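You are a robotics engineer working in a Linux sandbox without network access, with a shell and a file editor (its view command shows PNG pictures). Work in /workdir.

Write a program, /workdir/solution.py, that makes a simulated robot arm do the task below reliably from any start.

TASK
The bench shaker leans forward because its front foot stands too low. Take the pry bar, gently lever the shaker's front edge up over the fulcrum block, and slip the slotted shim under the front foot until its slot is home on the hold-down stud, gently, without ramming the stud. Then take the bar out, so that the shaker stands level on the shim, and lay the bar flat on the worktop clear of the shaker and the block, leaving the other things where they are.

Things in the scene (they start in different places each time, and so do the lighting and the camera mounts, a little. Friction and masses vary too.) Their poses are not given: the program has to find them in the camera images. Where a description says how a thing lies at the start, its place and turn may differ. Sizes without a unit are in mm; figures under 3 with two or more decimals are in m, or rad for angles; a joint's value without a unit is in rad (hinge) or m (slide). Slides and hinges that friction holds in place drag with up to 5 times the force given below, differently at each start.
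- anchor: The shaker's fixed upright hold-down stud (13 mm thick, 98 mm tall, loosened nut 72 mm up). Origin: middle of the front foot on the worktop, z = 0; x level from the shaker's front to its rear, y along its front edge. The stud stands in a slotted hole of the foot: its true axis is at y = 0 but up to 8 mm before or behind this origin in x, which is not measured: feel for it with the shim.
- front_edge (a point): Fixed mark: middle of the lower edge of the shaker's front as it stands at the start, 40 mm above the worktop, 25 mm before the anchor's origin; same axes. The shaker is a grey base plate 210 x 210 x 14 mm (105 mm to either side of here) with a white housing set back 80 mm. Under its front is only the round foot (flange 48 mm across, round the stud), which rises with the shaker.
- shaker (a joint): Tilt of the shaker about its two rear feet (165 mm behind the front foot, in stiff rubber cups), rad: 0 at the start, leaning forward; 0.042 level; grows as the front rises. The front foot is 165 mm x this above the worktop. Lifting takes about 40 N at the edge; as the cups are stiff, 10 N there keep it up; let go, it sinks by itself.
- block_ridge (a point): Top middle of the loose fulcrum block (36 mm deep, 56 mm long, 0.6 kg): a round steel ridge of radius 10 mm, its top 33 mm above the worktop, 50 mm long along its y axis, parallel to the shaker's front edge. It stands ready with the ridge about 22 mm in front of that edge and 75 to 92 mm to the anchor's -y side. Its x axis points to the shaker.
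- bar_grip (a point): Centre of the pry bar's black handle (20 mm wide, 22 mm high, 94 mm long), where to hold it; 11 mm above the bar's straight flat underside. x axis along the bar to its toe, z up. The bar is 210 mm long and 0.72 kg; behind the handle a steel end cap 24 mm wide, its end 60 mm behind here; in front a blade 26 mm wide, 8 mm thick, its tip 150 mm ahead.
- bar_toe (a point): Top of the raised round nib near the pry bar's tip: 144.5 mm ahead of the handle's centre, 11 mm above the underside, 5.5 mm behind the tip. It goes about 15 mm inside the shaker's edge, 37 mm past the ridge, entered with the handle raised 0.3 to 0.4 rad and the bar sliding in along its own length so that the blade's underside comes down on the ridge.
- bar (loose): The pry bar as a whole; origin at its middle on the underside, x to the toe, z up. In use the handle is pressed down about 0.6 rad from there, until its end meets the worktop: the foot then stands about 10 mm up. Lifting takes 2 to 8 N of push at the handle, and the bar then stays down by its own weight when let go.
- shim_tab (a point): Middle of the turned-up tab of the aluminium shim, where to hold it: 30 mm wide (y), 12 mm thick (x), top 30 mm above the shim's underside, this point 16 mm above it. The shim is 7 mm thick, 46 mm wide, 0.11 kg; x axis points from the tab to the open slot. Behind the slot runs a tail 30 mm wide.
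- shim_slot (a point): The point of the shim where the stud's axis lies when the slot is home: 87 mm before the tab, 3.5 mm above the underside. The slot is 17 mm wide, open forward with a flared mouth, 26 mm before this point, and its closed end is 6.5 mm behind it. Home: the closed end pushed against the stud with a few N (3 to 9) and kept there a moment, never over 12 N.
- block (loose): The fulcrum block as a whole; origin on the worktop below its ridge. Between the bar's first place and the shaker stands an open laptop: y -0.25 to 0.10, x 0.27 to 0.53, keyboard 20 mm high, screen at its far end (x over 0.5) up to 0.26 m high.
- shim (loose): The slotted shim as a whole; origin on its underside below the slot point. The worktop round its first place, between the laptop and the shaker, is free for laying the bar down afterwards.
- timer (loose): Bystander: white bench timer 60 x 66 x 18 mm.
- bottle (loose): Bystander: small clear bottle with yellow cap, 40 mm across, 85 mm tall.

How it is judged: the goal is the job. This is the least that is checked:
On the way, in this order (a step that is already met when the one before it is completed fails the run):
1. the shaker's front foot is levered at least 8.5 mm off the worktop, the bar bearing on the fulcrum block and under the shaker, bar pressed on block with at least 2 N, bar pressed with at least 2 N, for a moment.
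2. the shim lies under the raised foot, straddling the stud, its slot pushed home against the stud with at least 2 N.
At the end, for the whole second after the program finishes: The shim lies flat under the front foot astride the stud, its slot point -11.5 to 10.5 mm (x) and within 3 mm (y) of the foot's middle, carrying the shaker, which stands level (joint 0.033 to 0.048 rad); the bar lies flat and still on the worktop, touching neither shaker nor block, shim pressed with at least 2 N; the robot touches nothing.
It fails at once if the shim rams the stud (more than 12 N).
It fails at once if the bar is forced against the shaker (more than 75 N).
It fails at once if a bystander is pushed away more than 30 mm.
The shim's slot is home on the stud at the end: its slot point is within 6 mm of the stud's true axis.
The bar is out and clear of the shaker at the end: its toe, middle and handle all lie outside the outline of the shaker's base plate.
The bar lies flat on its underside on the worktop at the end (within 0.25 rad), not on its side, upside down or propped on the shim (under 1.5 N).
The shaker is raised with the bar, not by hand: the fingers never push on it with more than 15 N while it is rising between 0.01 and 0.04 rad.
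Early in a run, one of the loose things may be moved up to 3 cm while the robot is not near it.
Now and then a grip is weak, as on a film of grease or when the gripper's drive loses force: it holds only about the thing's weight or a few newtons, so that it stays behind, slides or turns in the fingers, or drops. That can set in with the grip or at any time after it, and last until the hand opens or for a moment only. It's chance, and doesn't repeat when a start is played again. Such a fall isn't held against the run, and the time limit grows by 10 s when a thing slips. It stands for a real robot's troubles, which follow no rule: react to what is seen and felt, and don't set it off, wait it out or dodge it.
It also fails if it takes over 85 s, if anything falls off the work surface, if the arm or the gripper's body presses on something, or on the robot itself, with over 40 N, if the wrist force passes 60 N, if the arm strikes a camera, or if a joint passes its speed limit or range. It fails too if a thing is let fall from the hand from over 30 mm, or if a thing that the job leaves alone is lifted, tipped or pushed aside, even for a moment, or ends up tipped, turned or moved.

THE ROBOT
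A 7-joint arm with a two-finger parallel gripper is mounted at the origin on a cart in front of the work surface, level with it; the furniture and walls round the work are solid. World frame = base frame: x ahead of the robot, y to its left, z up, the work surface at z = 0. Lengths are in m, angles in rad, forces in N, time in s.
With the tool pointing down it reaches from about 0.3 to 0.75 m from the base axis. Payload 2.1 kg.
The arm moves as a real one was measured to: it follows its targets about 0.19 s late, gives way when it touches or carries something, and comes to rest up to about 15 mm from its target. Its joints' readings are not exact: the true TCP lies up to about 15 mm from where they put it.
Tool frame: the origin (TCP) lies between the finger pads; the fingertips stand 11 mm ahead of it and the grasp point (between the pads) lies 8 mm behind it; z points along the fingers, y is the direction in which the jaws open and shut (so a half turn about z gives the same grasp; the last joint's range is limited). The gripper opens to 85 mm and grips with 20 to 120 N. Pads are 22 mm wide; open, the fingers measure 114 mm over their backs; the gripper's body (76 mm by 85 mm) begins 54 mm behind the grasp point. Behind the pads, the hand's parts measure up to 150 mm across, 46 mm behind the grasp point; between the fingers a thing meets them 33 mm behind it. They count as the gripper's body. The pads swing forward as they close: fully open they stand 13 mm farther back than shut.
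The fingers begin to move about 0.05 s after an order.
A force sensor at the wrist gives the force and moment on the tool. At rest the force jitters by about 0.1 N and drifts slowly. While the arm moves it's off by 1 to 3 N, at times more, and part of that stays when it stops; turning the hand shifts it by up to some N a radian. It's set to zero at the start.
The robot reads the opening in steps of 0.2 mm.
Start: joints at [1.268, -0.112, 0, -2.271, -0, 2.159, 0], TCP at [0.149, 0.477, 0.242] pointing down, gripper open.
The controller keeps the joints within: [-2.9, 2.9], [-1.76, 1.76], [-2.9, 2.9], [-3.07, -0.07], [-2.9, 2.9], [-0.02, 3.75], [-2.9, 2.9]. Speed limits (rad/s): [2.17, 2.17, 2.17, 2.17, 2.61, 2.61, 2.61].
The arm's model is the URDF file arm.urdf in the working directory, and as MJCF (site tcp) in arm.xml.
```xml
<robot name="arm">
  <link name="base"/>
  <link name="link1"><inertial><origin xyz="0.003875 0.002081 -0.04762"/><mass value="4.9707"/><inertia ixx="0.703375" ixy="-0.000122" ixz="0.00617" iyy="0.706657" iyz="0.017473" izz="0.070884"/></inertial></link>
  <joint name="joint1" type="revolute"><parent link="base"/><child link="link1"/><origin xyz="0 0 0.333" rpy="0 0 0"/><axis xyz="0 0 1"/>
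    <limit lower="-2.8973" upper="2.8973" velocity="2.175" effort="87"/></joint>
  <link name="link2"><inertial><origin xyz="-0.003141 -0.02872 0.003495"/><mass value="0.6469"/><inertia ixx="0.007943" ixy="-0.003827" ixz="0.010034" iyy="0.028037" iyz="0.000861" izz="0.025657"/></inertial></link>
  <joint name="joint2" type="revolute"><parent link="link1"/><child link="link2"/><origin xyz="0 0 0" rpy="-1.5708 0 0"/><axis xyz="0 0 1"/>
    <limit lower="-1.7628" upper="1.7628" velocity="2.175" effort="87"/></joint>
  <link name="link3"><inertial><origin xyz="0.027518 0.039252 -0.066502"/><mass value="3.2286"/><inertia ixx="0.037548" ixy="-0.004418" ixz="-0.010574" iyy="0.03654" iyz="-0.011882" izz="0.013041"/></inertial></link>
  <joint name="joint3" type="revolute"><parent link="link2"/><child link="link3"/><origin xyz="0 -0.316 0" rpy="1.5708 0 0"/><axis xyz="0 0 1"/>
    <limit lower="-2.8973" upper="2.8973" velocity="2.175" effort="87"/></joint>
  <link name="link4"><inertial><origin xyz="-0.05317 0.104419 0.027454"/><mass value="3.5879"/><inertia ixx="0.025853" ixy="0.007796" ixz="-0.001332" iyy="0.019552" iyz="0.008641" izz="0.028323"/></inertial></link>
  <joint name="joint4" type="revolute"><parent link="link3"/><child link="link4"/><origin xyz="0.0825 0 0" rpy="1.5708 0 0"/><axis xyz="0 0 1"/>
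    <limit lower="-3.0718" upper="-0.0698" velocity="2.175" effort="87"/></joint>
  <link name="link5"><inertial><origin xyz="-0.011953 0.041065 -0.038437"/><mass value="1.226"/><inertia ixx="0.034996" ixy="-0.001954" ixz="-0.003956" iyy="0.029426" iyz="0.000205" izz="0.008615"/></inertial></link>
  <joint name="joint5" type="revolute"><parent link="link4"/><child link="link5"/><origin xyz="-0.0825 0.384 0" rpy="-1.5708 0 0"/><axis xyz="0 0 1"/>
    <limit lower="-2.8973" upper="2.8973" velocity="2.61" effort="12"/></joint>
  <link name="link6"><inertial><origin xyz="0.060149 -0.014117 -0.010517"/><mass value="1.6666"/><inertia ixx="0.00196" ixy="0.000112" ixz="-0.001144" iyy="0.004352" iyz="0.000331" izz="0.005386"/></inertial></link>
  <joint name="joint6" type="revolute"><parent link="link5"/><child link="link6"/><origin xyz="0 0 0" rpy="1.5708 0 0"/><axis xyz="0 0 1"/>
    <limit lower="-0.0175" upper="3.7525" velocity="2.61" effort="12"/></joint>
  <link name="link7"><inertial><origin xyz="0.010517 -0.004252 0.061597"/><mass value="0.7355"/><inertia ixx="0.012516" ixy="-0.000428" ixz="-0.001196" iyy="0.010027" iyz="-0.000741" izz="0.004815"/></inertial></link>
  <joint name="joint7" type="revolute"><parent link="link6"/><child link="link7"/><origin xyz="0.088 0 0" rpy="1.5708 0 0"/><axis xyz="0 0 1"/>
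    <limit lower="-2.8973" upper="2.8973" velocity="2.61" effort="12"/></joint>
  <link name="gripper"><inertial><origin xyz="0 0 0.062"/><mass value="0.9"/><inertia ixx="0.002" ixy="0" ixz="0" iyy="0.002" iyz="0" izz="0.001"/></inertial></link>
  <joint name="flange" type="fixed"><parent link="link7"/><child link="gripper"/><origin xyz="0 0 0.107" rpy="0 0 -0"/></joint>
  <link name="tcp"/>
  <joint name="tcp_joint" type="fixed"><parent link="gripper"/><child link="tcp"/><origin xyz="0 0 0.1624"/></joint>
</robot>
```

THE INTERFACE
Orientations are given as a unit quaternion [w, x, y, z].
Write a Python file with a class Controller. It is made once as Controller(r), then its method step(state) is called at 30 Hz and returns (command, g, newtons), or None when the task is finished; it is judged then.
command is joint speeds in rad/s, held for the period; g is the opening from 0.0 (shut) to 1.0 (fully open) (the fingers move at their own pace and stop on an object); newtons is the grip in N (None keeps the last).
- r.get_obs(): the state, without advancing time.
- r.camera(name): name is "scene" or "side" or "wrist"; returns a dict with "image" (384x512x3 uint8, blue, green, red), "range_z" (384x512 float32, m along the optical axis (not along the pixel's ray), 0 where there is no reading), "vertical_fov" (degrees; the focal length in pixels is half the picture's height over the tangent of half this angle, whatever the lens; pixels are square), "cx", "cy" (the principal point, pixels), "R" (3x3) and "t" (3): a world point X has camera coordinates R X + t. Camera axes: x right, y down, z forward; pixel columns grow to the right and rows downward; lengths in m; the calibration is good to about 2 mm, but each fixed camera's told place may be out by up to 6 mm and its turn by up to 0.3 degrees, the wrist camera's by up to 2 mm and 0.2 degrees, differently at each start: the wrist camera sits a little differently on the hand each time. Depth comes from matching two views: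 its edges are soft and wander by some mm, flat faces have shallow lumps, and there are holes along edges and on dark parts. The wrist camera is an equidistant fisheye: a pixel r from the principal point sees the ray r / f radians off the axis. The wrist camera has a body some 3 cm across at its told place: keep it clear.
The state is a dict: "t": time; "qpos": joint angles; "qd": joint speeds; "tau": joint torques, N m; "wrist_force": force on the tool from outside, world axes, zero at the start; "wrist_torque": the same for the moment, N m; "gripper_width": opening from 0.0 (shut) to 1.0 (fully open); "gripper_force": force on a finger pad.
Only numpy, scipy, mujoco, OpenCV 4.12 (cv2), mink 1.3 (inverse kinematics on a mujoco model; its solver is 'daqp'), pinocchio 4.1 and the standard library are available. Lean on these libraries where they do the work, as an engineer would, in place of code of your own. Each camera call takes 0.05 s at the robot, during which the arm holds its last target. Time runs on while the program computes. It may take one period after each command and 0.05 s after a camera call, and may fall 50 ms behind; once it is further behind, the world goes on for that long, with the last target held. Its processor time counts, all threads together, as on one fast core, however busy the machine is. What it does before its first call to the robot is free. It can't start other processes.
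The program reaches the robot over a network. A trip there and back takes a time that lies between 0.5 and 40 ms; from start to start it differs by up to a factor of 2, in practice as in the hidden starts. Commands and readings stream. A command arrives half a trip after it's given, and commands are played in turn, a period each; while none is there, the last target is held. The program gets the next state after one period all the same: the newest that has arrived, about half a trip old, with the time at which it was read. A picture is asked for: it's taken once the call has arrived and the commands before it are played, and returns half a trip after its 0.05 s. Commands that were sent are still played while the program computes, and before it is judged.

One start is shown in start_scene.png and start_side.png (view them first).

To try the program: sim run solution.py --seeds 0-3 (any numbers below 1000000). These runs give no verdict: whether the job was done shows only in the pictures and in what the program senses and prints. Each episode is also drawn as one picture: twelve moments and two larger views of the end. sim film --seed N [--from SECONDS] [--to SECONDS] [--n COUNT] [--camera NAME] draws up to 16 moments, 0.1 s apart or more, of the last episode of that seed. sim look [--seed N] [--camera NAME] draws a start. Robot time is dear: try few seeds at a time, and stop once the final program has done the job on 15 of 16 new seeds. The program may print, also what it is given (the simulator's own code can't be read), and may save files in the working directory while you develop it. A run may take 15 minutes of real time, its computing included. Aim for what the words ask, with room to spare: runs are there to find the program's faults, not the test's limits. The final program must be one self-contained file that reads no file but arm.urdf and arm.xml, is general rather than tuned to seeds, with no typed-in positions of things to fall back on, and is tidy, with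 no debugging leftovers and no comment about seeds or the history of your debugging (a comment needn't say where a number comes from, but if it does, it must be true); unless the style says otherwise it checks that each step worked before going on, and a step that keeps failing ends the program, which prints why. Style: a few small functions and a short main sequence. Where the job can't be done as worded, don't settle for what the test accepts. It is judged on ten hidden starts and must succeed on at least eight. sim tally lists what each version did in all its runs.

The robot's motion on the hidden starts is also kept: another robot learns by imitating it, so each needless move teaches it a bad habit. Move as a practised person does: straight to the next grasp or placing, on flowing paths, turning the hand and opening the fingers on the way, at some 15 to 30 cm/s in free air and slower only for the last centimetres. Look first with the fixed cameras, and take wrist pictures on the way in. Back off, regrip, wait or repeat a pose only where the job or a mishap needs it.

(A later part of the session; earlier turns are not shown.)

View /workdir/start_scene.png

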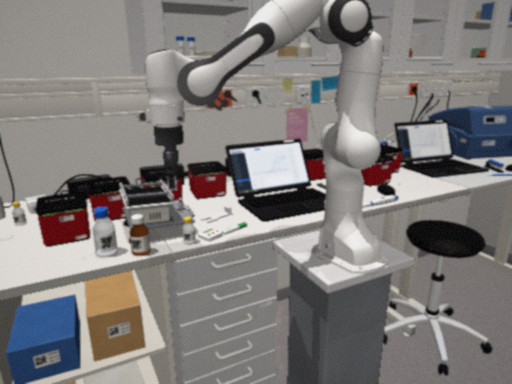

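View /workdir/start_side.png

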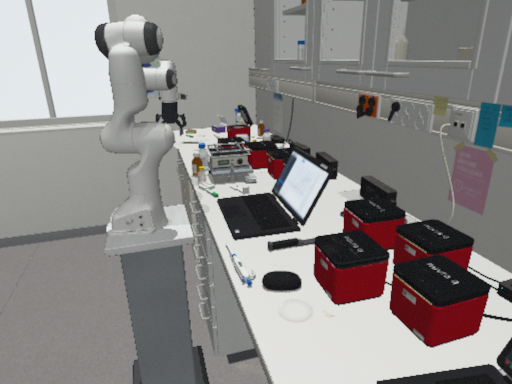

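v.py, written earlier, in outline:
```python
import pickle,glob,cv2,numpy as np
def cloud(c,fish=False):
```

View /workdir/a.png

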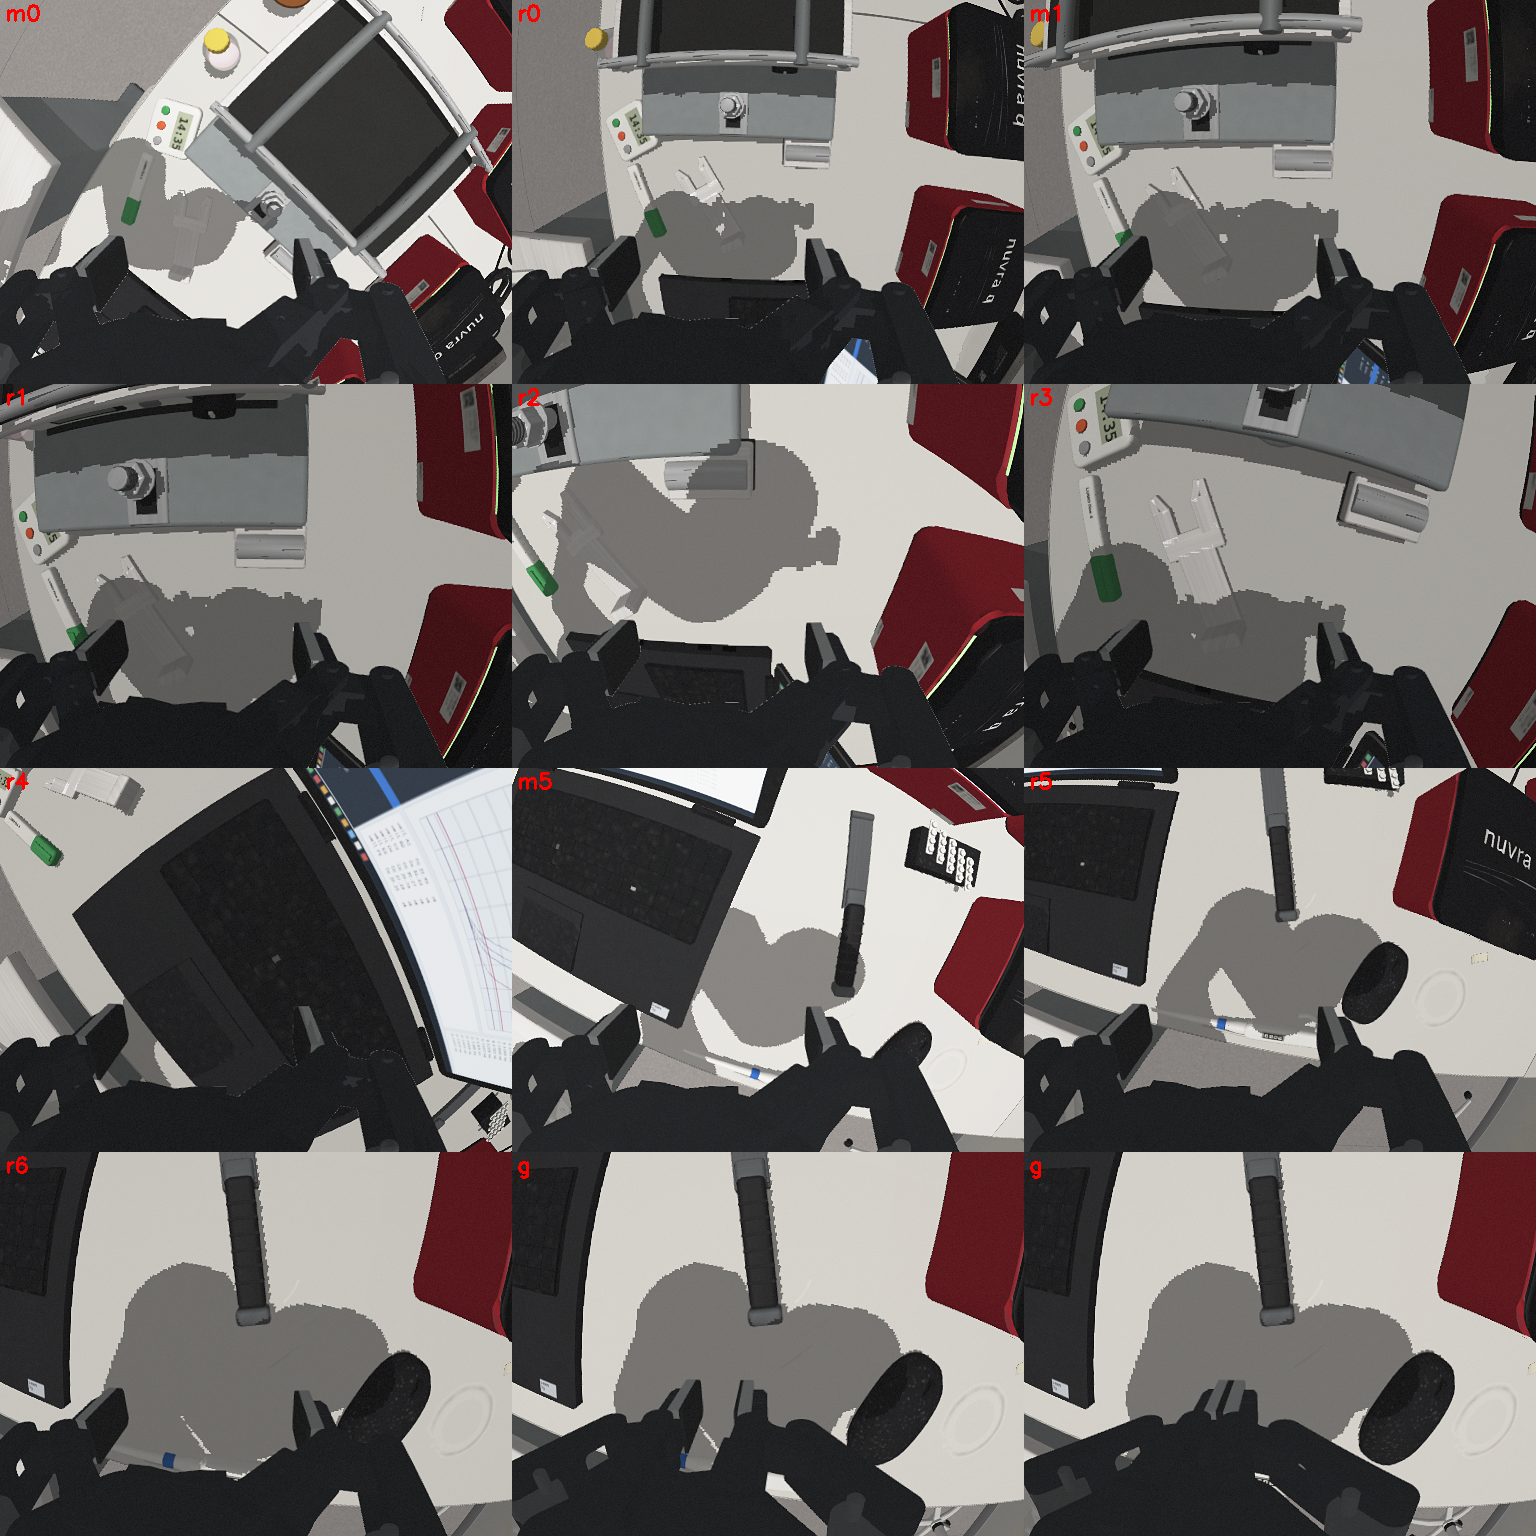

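```bash
cd /workdir; cat >> v.py <<'E'
import mujoco
np.set_printoptions(precision=4,suppress=True,linewidth=200)
m=mujoco.MjModel.from_xml_path('arm.xml');md=mujoco.MjData(m)
def fk(q):
    md.qpos[:]=q;mujoco.mj_forward(m,md);return md.site_xpos[0].copy(),md.site_xmat[0].reshape(3,3).copy()
def jac(q):
    fk(q);J=np.zeros((6,7));mujoco.mj_jacSite(m,md,J[:3],J[3:],0);return J
E
cat > id.py <<'E'
from v import *
for f in sorted(glob.glob('d/ex1*')):
    log,pics=pickle.load(open(f,'rb'))
    A=[];b=[];V=[];T=[]
    for i,l in enumerate(log):
        if l['t']<16.2 and np.abs(l['qd']).max()>.01: continue
        J=jac(l['qpos']);g=md.qfrc_bias.copy();e=log[i-1]['qt']*.5+.5*l['qt']-l['qpos'];v=l['qd']
        A.append(np.column_stack([np.diag(e),J[:3].T@J[:3]@e,J[3:].T@J[3:]@e,-np.diag(v),-J[:3].T@J[:3]@v,-J[3:].T@J[3:]@v,np.eye(7)]));b.append(l['tau']-g)
    A=np.vstack(A);b=np.concatenate(b);x=np.linalg.lstsq(A,b,rcond=None)[0];print(x.round(2),(A@x-b).reshape(-1,7).std(0))
    for j in range(7):
        r=[]
        for l in log:
            fk(l['qpos']);r.append((l['qd'][j],l['tau'][j]-md.qfrc_bias[j]))
        r=np.array(r);print(j,[np.median(r[(s*r[:,0]>.01)&(s*r[:,0]<.15),1]).round(2) for s in(1,-1)],end=' ')
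    print()
    o=[]
    for p in pics[2:16]:
        P=cloud(p,1)[p['range_z']>0];P=P[(abs(P[:,2])<.035)&(P[:,0]>.26)]
        k=abs(P[:,2]-np.median(P[:,2]))<.008
        for th in(.005,.003,.002,.002):
            X=np.c_[P[:,:2]-fk(p['obs']['qpos'])[0][:2],np.ones(len(P))];c=np.linalg.lstsq(X[k],P[k,2],rcond=None)[0];r=P[:,2]-X@c;k=abs(r)<th
        print(p['tag'],c,r[k].std().round(5),k.sum())
        if f==sorted(glob.glob('d/ex1*'))[0] and p['tag'] in('r0','m1','r1','r3','m5','r6'):
            P=cloud(p,1)[p['range_z']>0];P[:,2]-=np.c_[P[:,:2]-fk(p['obs']['qpos'])[0][:2],np.ones(len(P))]@c
            o.append(top(P[P[:,2]<.12],.3,.6,*((.17,.47) if p['tag'][1] in'013' else (-.52,-.22)),2000,zl=(-.005,.06),rad=1,grid=.05))
    if o: cv2.imwrite('a.png',np.vstack([np.hstack([i[:599,:599] for i in o[:3]]),np.hstack([i[:599,:599] for i in o[3:]])]))
E
python id.py
```

View /workdir/a.png

```text
[  0.73  30.54  73.95  37.7   37.9   20.57   2.67   4.51  -0.76 -17.88  -8.78 -19.7   14.86 -14.97  -3.31 -66.21 -43.19   0.87  -0.09  -0.82  -0.06   0.49  -0.03   0.22  -0.16] [0.4307 0.4768 0.274  0.2871 0.1579 0.2695 0.251 ]
0 [np.float64(0.93), np.float64(-0.52)] 1 [np.float64(-0.29), np.float64(-2.26)] 2 [np.float64(0.65), np.float64(-1.22)] 3 [np.float64(1.33), np.float64(-0.37)] 4 [np.float64(0.91), np.float64(-0.92)] 5 [np.float64(0.76), np.float64(-0.44)] 6 [np.float64(0.39), np.float64(-0.39)] 
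s [0.0283 0.0095 0.009 ] 0.00081 15451
m0 [ 0.0261 -0.0058  0.0095] 0.00079 31280
r0 [ 0.0245 -0.009   0.0093] 0.00078 47071
m1 [ 0.023  -0.0069  0.0088] 0.00071 56168
r1 [ 0.0219 -0.0056  0.0084] 0.00068 63196
m2 [ 0.0204 -0.0058  0.0089] 0.00067 73904
r2 [ 0.0198 -0.0062  0.0094] 0.00066 77034
m3 [ 0.0201 -0.0046  0.0078] 0.00066 83157
r3 [ 0.0199 -0.0043  0.0075] 0.00067 84018
m4 [ 0.0172 -0.0115  0.0076] 0.00073 42558
r4 [ 0.0258 -0.0146  0.0284] 0.00132 25732
m5 [-0.0279  0.0066  0.0177] 0.00113 21194
r5 [-0.003  -0.0252  0.0094] 0.00076 68665
m6 [-0.0012 -0.0233  0.0087] 0.0007 86814
Traceback (most recent call last):
  File "/workdir/id.py", line 26, in <module>
    if o: cv2.imwrite('a.png',np.vstack([np.hstack([i[:599,:599] for i in o[:3]]),np.hstack([i[:599,:599] for i in o[3:]])]))
                              ~~~~~~~~~^^^^^^^^^^^^^^^^^^^^^^^^^^^^^^^^^^^^^^^^^^^^^^^^^^^^^^^^^^^^^^^^^^^^^^^^^^^^^^^^^^^^^
ValueError: all the input array dimensions except for the concatenation axis must match exactly, but along dimension 1, the array at index 0 has size 1797 and the array at index 1 has size 1198
```

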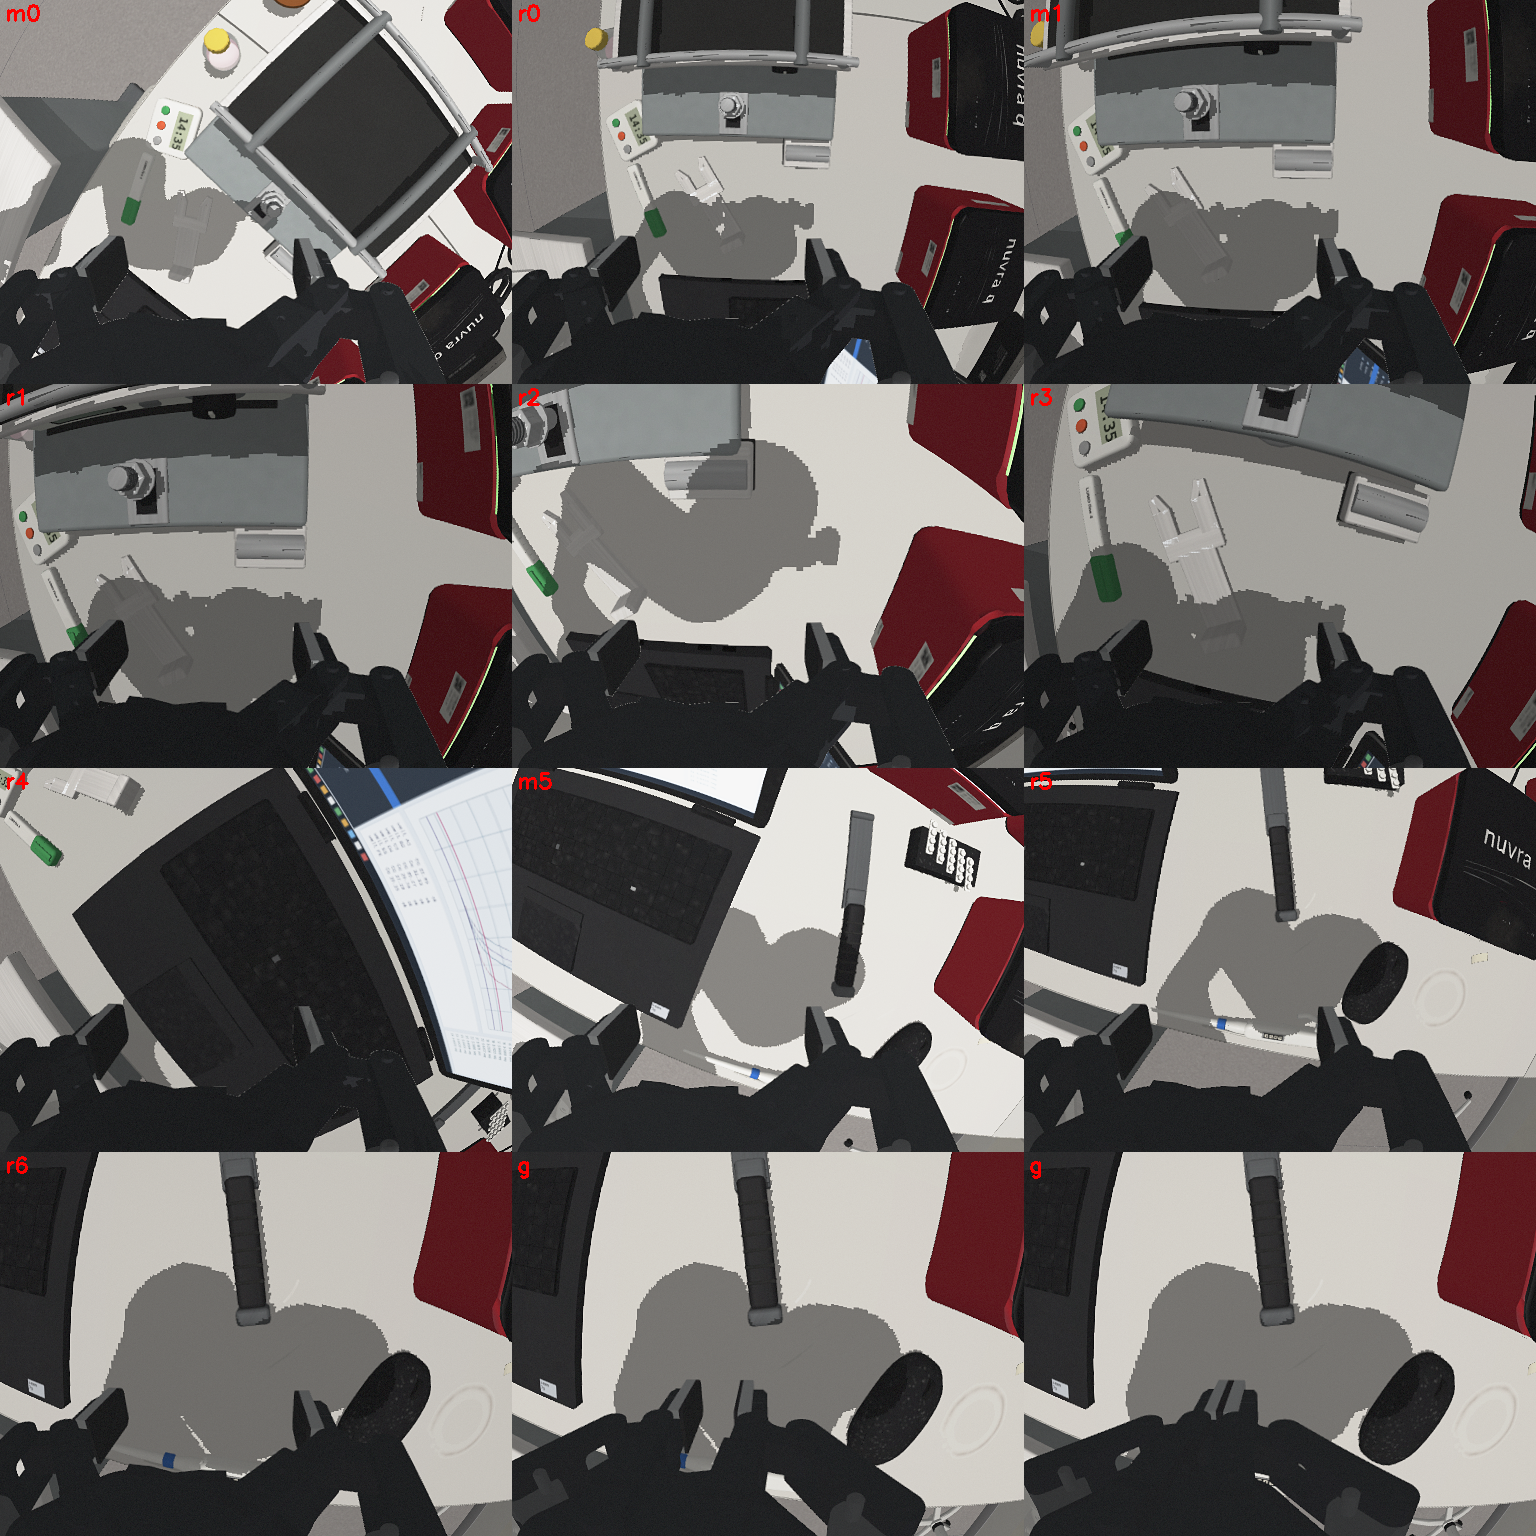

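```bash
cd /workdir; cat > id.py <<'E'
from v import *
fs=sorted(glob.glob('d/ex1*'))
for f in fs:
  log,pics=pickle.load(open(f,'rb'))
  for off in (0,.1624):
   for dl in (0,1,2,3):
    A=[];b=[]
    for i,l in enumerate(log):
        if i<5 or l['t']-log[i-5]['t']>.18: continue
        J=jac(l['qpos']);g=md.qfrc_bias.copy();e=log[i-dl]['qt']-l['qpos'];v=l['qd']
        z=md.site_xmat[0].reshape(3,3)[:,2];J[:3]+=np.cross(J[3:].T,-off*z).T
        A.append(np.column_stack([np.diag(e),J[:3].T@J[:3]@e,J[3:].T@J[3:]@e,-np.diag(v),-J[:3].T@J[:3]@v,-J[3:].T@J[3:]@v,np.eye(7)]));b.append(l['tau']-g)
    A=np.vstack(A);b=np.concatenate(b);x=np.linalg.lstsq(A,b,rcond=None)[0];print(off,dl,x.round(1),(A@x-b).std().round(3))
  for j in range(7):
        r=[]
        for l in log:
            fk(l['qpos']);r.append((l['qd'][j],l['tau'][j]-md.qfrc_bias[j]))
        r=np.array(r);print(j,[float(np.median(r[(s*r[:,0]>.01)&(s*r[:,0]<.15),1]).round(2)) for s in(1,-1)],end=' ')
  print()
  o=[]
  for p in pics[2:17]:
        P=cloud(p,1)[p['range_z']>0];P=P[(abs(P[:,2])<.035)&(P[:,0]>.26)]
        k=abs(P[:,2]-np.median(P[:,2]))<.008
        for th in(.005,.003,.002,.002):
            X=np.c_[P[:,:2]-fk(p['obs']['qpos'])[0][:2],np.ones(len(P))];c=np.linalg.lstsq(X[k],P[k,2],rcond=None)[0];r=P[:,2]-X@c;k=abs(r)<th
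        print(p['tag'],c,r[k].std().round(5),k.sum())
        if f==fs[0] and p['tag'] in('r0','m1','r1','r3','r5','r6'):
            P=cloud(p,1)[p['range_z']>0];P[:,2]-=np.c_[P[:,:2]-fk(p['obs']['qpos'])[0][:2],np.ones(len(P))]@c
            o.append(top(P[P[:,2]<.12],.3,.6,*((.17,.47) if p['tag'][1] in'013' else (-.52,-.22)),2000,zl=(-.005,.06),rad=1,grid=.05))
  if o: cv2.imwrite('a.png',np.vstack([np.hstack([i[:599,:599] for i in o[:3]]),np.hstack([i[:599,:599] for i in o[3:]])]))
E
python id.py
```

View /workdir/a.png

```text
0 0 [ 43.9  36.   60.1  19.4  32.2  24.9  15.6 174.6  -1.7   9.1   8.  -25.3   5.6   6.1   4.3   3.4  27.1  -0.5  -0.   -0.5  -0.1   0.2   0.1   0.1   0. ] 0.267
0 1 [ 58.   40.8  60.2  23.1  35.9  27.   17.1 212.5  -0.1  10.1   8.5 -23.    6.3   5.9   3.9   3.2  27.4  -0.2  -0.   -0.4  -0.1   0.1   0.    0.    0.1] 0.227
0 2 [ 73.3  45.   61.3  25.7  37.2  27.4  17.  253.8   2.3  10.3   8.5 -21.2   6.4   4.9   3.1   2.7  25.7   0.2  -0.   -0.3  -0.2   0.   -0.    0.    0.1] 0.207
0 3 [ 82.3  48.4  63.5  25.8  36.9  27.2  16.2 285.1   3.7   8.8   7.9 -21.2   5.7   3.6   2.    2.   20.3   0.2  -0.   -0.2  -0.2  -0.   -0.   -0.    0.1] 0.231
0.1624 0 [ 22.4  26.   50.   20.1  32.5  25.2  13.  229.5   1.8   5.1   6.6  -5.    5.8   5.9   4.5   2.7  35.1   0.3   0.   -0.5   0.1   0.2   0.    0.1   0. ] 0.212
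0.1624 1 [ 29.1  27.9  48.4  23.8  35.2  26.6  13.2 289.6   5.9   5.6   7.1  -1.    6.5   5.5   4.1   2.4  37.2   1.    0.   -0.4   0.    0.1   0.    0.1   0. ] 0.139
0.1624 2 [ 37.1  28.2  48.6  26.   35.1  25.7  11.3 366.4  12.3   5.8   7.1   3.1   6.4   4.3   3.1   1.7  37.5   1.7   0.   -0.2   0.   -0.   -0.    0.    0. ] 0.05
0.1624 3 [ 42.4  27.8  52.1  25.3  33.3  23.7   8.2 440.7  18.    5.1   6.8   4.8   5.6   2.8   1.9   0.9  32.6   2.   -0.   -0.1  -0.   -0.1  -0.   -0.    0. ] 0.072
0 [0.93, -0.52] 1 [-0.29, -2.26] 2 [0.65, -1.22] 3 [1.33, -0.37] 4 [0.91, -0.92] 5 [0.76, -0.44] 6 [0.39, -0.39] 
s [0.0283 0.0095 0.009 ] 0.00081 15451
m0 [ 0.0261 -0.0058  0.0095] 0.00079 31280
r0 [ 0.0245 -0.009   0.0093] 0.00078 47071
m1 [ 0.023  -0.0069  0.0088] 0.00071 56168
r1 [ 0.0219 -0.0056  0.0084] 0.00068 63196
m2 [ 0.0204 -0.0058  0.0089] 0.00067 73904
r2 [ 0.0198 -0.0062  0.0094] 0.00066 77034
m3 [ 0.0201 -0.0046  0.0078] 0.00066 83157
r3 [ 0.0199 -0.0043  0.0075] 0.00067 84018
m4 [ 0.0172 -0.0115  0.0076] 0.00073 42558
r4 [ 0.0258 -0.0146  0.0284] 0.00132 25732
m5 [-0.0279  0.0066  0.0177] 0.00113 21194
r5 [-0.003  -0.0252  0.0094] 0.00076 68665
m6 [-0.0012 -0.0233  0.0087] 0.0007 86814
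r6 [-0.0001 -0.0222  0.0083] 0.00067 99575
0 0 [ 44.1  36.   60.2  19.3  32.2  24.8  15.6 174.4  -1.7   9.1   8.  -24.7   5.6   6.1   4.2   3.4  27.1  -0.5  -0.   -0.5  -0.1   0.2   0.1   0.1   0. ] 0.268
0 1 [ 58.2  40.9  60.3  23.1  35.9  26.9  17.1 212.4  -0.1  10.1   8.5 -22.4   6.3   5.9   3.9   3.2  27.4  -0.2  -0.   -0.4  -0.1   0.1   0.    0.    0.1] 0.227
0 2 [ 73.6  45.   61.4  25.7  37.2  27.3  17.  253.8   2.3  10.4   8.5 -20.8   6.4   4.9   3.    2.7  25.6   0.2  -0.   -0.3  -0.2   0.   -0.    0.    0.1] 0.207
0 3 [ 82.5  48.4  63.5  25.8  36.9  27.2  16.1 285.    3.7   8.8   7.9 -21.    5.7   3.6   2.    2.   20.3   0.2  -0.   -0.2  -0.2  -0.   -0.   -0.    0.1] 0.231
0.1624 0 [ 22.5  26.   50.   20.   32.5  25.1  13.  229.8   1.8   5.1   6.6  -4.9   5.8   5.9   4.5   2.7  35.1   0.3   0.   -0.5   0.1   0.2   0.    0.1   0. ] 0.212
0.1624 1 [ 29.2  27.9  48.3  23.8  35.1  26.5  13.2 290.3   6.    5.6   7.   -0.8   6.4   5.4   4.1   2.4  37.4   1.    0.   -0.4   0.    0.1   0.    0.1   0. ] 0.139
0.1624 2 [ 37.2  28.1  48.4  25.9  35.   25.6  11.2 367.5  12.3   5.8   7.1   3.    6.4   4.3   3.1   1.7  37.7   1.8   0.   -0.2   0.   -0.   -0.    0.    0. ] 0.05
0.1624 3 [ 42.4  27.8  51.9  25.2  33.3  23.7   8.1 441.6  18.    5.1   6.8   4.3   5.6   2.8   1.9   0.9  32.7   2.   -0.   -0.1  -0.   -0.1  -0.   -0.    0. ] 0.072
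0 [0.93, -0.53] 1 [-0.29, -2.25] 2 [0.65, -1.19] 3 [1.33, -0.37] 4 [0.91, -0.91] 5 [0.76, -0.44] 6 [0.39, -0.39] 
s [0.0265 0.0107 0.0061] 0.00081 19846
m0 [ 0.028  -0.0046  0.0067] 0.00077 38098
r0 [ 0.0265 -0.0089  0.0065] 0.00077 57801
m1 [ 0.025  -0.007   0.0066] 0.00071 71568
r1 [ 0.024  -0.0059  0.0065] 0.00069 82170
m2 [ 0.0224 -0.0058  0.0072] 0.00068 95396
r2 [ 0.0218 -0.0063  0.0077] 0.00069 95991
m3 [ 0.0221 -0.0047  0.0062] 0.00067 109198
r3 [ 0.0219 -0.0042  0.0058] 0.00068 104838
m4 [-0.0054 -0.0024  0.0075] 0.00115 17095
r4 [ 0.0277 -0.0136  0.0268] 0.00104 30097
m5 [-0.0326  0.008   0.016 ] 0.00113 26103
r5 [-0.0028 -0.0272  0.0067] 0.00076 67592
m6 [-0.0009 -0.0254  0.0066] 0.0007 84425
r6 [ 0.0003 -0.0241  0.0065] 0.00067 95843
0 0 [ 47.3  37.2  59.6  20.2  33.3  25.5  16.1 183.3  -1.5   9.4   8.1 -24.8   5.7   6.1   4.2   3.4  27.3  -0.5  -0.   -0.5  -0.1   0.2   0.    0.1   0. ] 0.256
0 1 [ 62.   41.9  59.9  23.9  36.4  27.2  17.2 222.4   0.4  10.3   8.5 -22.6   6.4   5.7   3.7   3.1  27.2  -0.1  -0.   -0.3  -0.1   0.1   0.    0.    0.1] 0.219
0 2 [ 76.6  45.9  61.4  26.   37.2  27.3  16.8 262.9   2.8  10.2   8.4 -21.4   6.3   4.6   2.8   2.5  24.7   0.2  -0.   -0.2  -0.2   0.   -0.   -0.    0.1] 0.209
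0 3 [ 82.5  49.1  63.6  25.4  36.8  27.3  16.  288.3   3.5   8.1   7.6 -22.3   5.4   3.3   1.8   1.8  18.3   0.2  -0.   -0.2  -0.2  -0.   -0.   -0.    0.1] 0.242
0.1624 0 [ 24.   26.6  49.3  20.9  33.4  25.6  13.2 243.4   2.6   5.3   6.8  -3.6   6.    5.9   4.5   2.7  35.8   0.5   0.   -0.5   0.    0.2   0.    0.1   0. ] 0.195
0.1624 1 [ 31.1  28.1  48.   24.4  35.4  26.5  12.9 307.9   7.5   5.7   7.1   0.5   6.5   5.2   3.9   2.2  37.7   1.2   0.   -0.3   0.    0.1  -0.    0.1   0. ] 0.118
0.1624 2 [ 39.1  28.   49.1  26.1  34.6  25.1  10.4 387.2  14.1   5.7   7.    3.8   6.3   3.9   2.8   1.5  37.    1.9  -0.   -0.2   0.   -0.1  -0.   -0.    0. ] 0.029
0.1624 3 [ 42.4  27.9  53.5  24.7  32.9  23.4   7.5 453.4  18.8   4.7   6.7   3.6   5.3   2.5   1.7   0.8  30.1   1.9  -0.   -0.   -0.   -0.2   0.   -0.1   0. ] 0.099
0 [0.93, -0.52] 1 [-0.29, -2.29] 2 [0.66, -1.23] 3 [1.33, -0.37] 4 [0.9, -0.92] 5 [0.76, -0.44] 6 [0.39, -0.39] 
s [0.0244 0.0105 0.0047] 0.00081 18173
m0 [ 0.0291 -0.0024  0.0052] 0.00077 34994
r0 [ 0.0287 -0.0081  0.005 ] 0.00077 54922
m1 [ 0.0274 -0.0062  0.0052] 0.00071 67283
r1 [ 0.0263 -0.005   0.0052] 0.00068 76578
m2 [ 0.0251 -0.0046  0.0061] 0.00067 88378
r2 [ 0.0246 -0.0051  0.0068] 0.00067 91188
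m3 [ 0.0244 -0.0032  0.0051] 0.00066 104572
r3 [ 0.024  -0.0026  0.0046] 0.00067 102669
m4 [ 0.0216 -0.0131  0.0045] 0.00072 46200
r4 [ 0.02   -0.0056  0.0254] 0.00119 23631
m5 [-0.0297  0.0086  0.0155] 0.00113 26071
r5 [-0.0013 -0.0292  0.0053] 0.00076 67574
m6 [ 0.0005 -0.0274  0.0053] 0.0007 85194
r6 [ 0.0016 -0.0262  0.0053] 0.00068 97754
```

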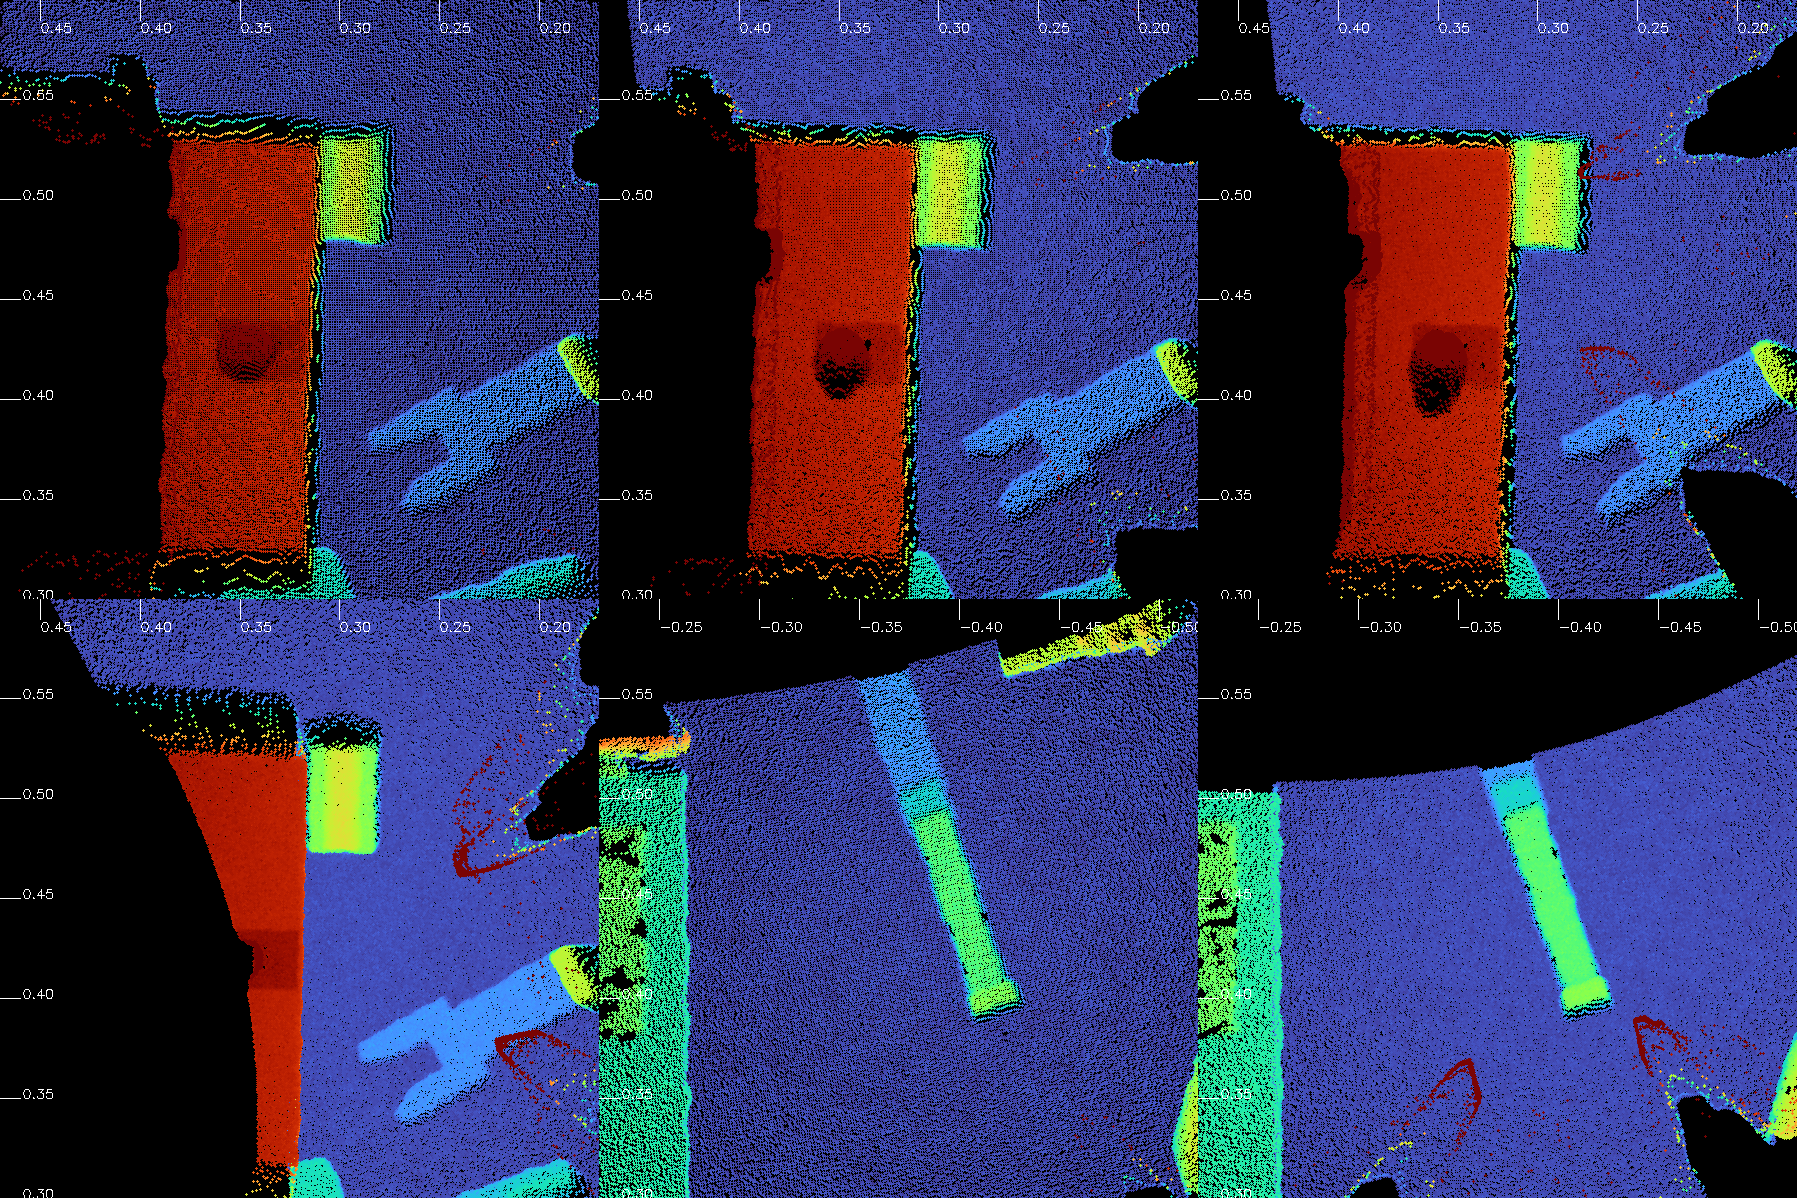

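```bash
cd /workdir; cat > cal.py <<'E'
from v import *
from scipy.spatial.transform import Rotation as Ro
fs=sorted(glob.glob('d/ex1*'))
for f in fs:
  log,pics=pickle.load(open(f,'rb'))
  A=[];b=[];tg=[]
  for p in pics[2:17]:
        if p['tag'] in('r4','m5','m4'): continue
        P=cloud(p,1)[p['range_z']>0][::23];P=P[(abs(P[:,2])<.035)&(P[:,0]>.26)]
        k=abs(P[:,2]-np.median(P[:,2]))<.008
        for th in(.005,.003,.002,.002):
            X=np.c_[P[:,:2],np.ones(len(P))];c=np.linalg.lstsq(X[k],P[k,2],rcond=None)[0];r=P[:,2]-X@c;k=abs(r)<th
        P=P[k];J=jac(p['obs']['qpos']);x=md.site_xpos[0];C=P@p['R'].T+p['t'];ray=(P+p['R'].T@p['t'])[:,2]
        a=J[2]+np.cross(P-x,[0,0,1])@J[3:]
        u,v,z=C[:,0]/C[:,2],C[:,1]/C[:,2],C[:,2]
        ez=p['R'][:,2]
        A.append(np.c_[a,np.tile(ez,(len(P),1)),np.cross(C,ez),ray,ray*z,ray*z*u,ray*z*v,ray*(u*u+v*v)]);b.append(-P[:,2]);tg+=[p['tag']]*len(P)
  A=np.vstack(A);b=np.concatenate(b);tg=np.array(tg)
  for name,s in (('joints',[.01]*7+[1e-9]*11),('+cam',[.01]*7+[.0012]*3+[.002]*3+[1e-9]*5),('+depth',[.01]*7+[.0012]*3+[.002]*3+[.01,.05,.05,.05,.01])):
    s=np.array(s);x=np.linalg.solve(A.T@A/.01**2+np.diag(s**-2),A.T@b/.01**2);r=A@x-b
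    print(name,(x*1000).round(1),(r.std()*1000).round(3),np.array([r[tg==t].mean()*1000 for t in dict.fromkeys(tg)]).round(1))
E
python cal.py
cat > prof.py <<'E'
from v import *
fs=sorted(glob.glob('d/ex1*'))
log,pics=pickle.load(open(fs[0],'rb'));pp={p['tag']:p for p in pics}
def lev(p):
    Q=cloud(p,1)[p['range_z']>0];P=Q[(abs(Q[:,2])<.035)&(Q[:,0]>.26)]
    k=abs(P[:,2]-np.median(P[:,2]))<.008
    for th in(.005,.003,.002,.002):
        X=np.c_[P[:,:2],np.ones(len(P))];c=np.linalg.lstsq(X[k],P[k,2],rcond=None)[0];r=P[:,2]-X@c;k=abs(r)<th
    z=Q[:,2]-np.c_[Q[:,:2],np.ones(len(Q))]@c
    return np.c_[Q[:,:2]+z[:,None]*c[:2],z]
def prof(P,o,yaw,w,x0,x1,zm=.115):
    d=P[:,:2]-o;x=d@[np.cos(yaw),np.sin(yaw)];y=d@[-np.sin(yaw),np.cos(yaw)];k=(abs(y)<w)&(x>x0)&(x<x1)
    im=np.zeros((int((zm+.005)*4000),900,3),np.uint8)
    for g in np.arange(0,zm,.01): cv2.line(im,(0,int((zm-g)*4000)),(900,int((zm-g)*4000)),(60,60,60))
    for g in np.arange(0,.23,.01): cv2.line(im,(int(g*4000),0),(int(g*4000),999),(60,60,60))
    for a,z in zip(x[k],P[k,2]): cv2.circle(im,(int((a-x0)*4000),int((zm-z)*4000)),1,(0,255,255))
    return im
r1=lev(pp['r1']);r3=lev(pp['r3']);r5=lev(pp['r5']);r0=lev(pp['r0'])
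L=[prof(r1,(.5,.25),np.pi/2,.01,0,.22),prof(r1,(.424,.25),np.pi/2,.004,0,.22),prof(r5,(.39,-.42),.32,.005,-.02,.2,.055),prof(r3,(.418,.17),2.06,.02,0,.22,.055)]
R=[prof(r0,(.32,.352),0,.004,0,.22),prof(r1,(.33,.298),0,.004,0,.22),prof(lev(pp['m5']) ,(.39,-.42),.32,.005,0,.22,.055),prof(r5,(.45,-.5),1.89,.01,0,.2,.055)]
cv2.imwrite('a.png',np.hstack([np.vstack(L),np.vstack(R)]))
E
python prof.py
```

View /workdir/a.png

```text
joints [  0.    2.5  -2.7 -18.8  24.9   5.3   8.3  -0.    0.    0.   -0.    0.    0.    0.    0.   -0.   -0.    0. ] 0.705 [ 0.3  0.1 -0.1  0.1 -0.  -0.   0.  -0.1 -0.1  0.   0.1  0. ]
+cam [  0.    3.2  -1.  -18.3  25.3   4.4   8.2  -0.3   0.3  -0.1  -0.    0.9   0.6   0.    0.   -0.   -0.    0. ] 0.703 [ 0.1  0.1 -0.1  0.1 -0.  -0.   0.  -0.1 -0.1  0.   0.1 -0. ]
+depth [ 0.   7.1 -0.  -9.8 25.  -0.4  6.7 -0.2 -0.1 -0.2  0.   0.1  0.4  2.2  4.6 -3.7 -0.   0.4] 0.704 [ 0.1  0.1 -0.1  0.1 -0.  -0.   0.  -0.1 -0.  -0.   0.1 -0. ]
joints [ 0.   8.8  2.6 -3.3 26.1 -5.4  6.4  0.  -0.  -0.   0.  -0.  -0.  -0.  -0.   0.   0.   0. ] 0.707 [-0.1  0.2 -0.   0.  -0.1  0.1  0.1 -0.  -0.1 -0.   0.  -0.1]
+cam [ 0.   8.3  0.4 -4.9 25.4 -4.3  5.7  0.1 -0.3 -0.4  0.5 -0.4  0.1 -0.  -0.   0.   0.   0. ] 0.704 [-0.   0.1 -0.1  0.  -0.   0.1 -0.   0.  -0.  -0.1  0.  -0. ]
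+depth [ 0.   6.5  0.6 -9.5 25.1 -1.5  6.3  0.  -0.2 -0.4  0.1 -0.1  0.3 -2.2 -0.3  1.2  2.5  0.3] 0.702 [ 0.   0.1 -0.   0.1 -0.   0.1 -0.  -0.  -0.1 -0.   0.1 -0. ]
joints [  0.   10.9   7.7   3.7  26.4 -12.2   2.8  -0.   -0.   -0.   -0.   -0.   -0.   -0.   -0.    0.   -0.    0. ] 0.739 [-0.2  0.2  0.1 -0.1 -0.2  0.2  0.4 -0.1 -0.2  0.  -0.1 -0.2]
+cam [ 0.   9.9  2.4 -1.2 25.7 -7.5  3.3 -0.1 -1.  -1.4 -0.3 -1.6 -0.2 -0.  -0.   0.  -0.   0. ] 0.704 [-0.   0.2 -0.   0.  -0.1  0.   0.1 -0.  -0.  -0.1  0.  -0. ]
+depth [ 0.   6.7  1.6 -9.2 25.2 -2.4  3.8 -0.2 -0.5 -1.2 -0.2 -0.9  0.  -5.4  1.5  3.2 -0.   0.5] 0.701 [ 0.   0.2 -0.   0.1 -0.1  0.   0.  -0.1 -0.1 -0.   0.1 -0. ]
```

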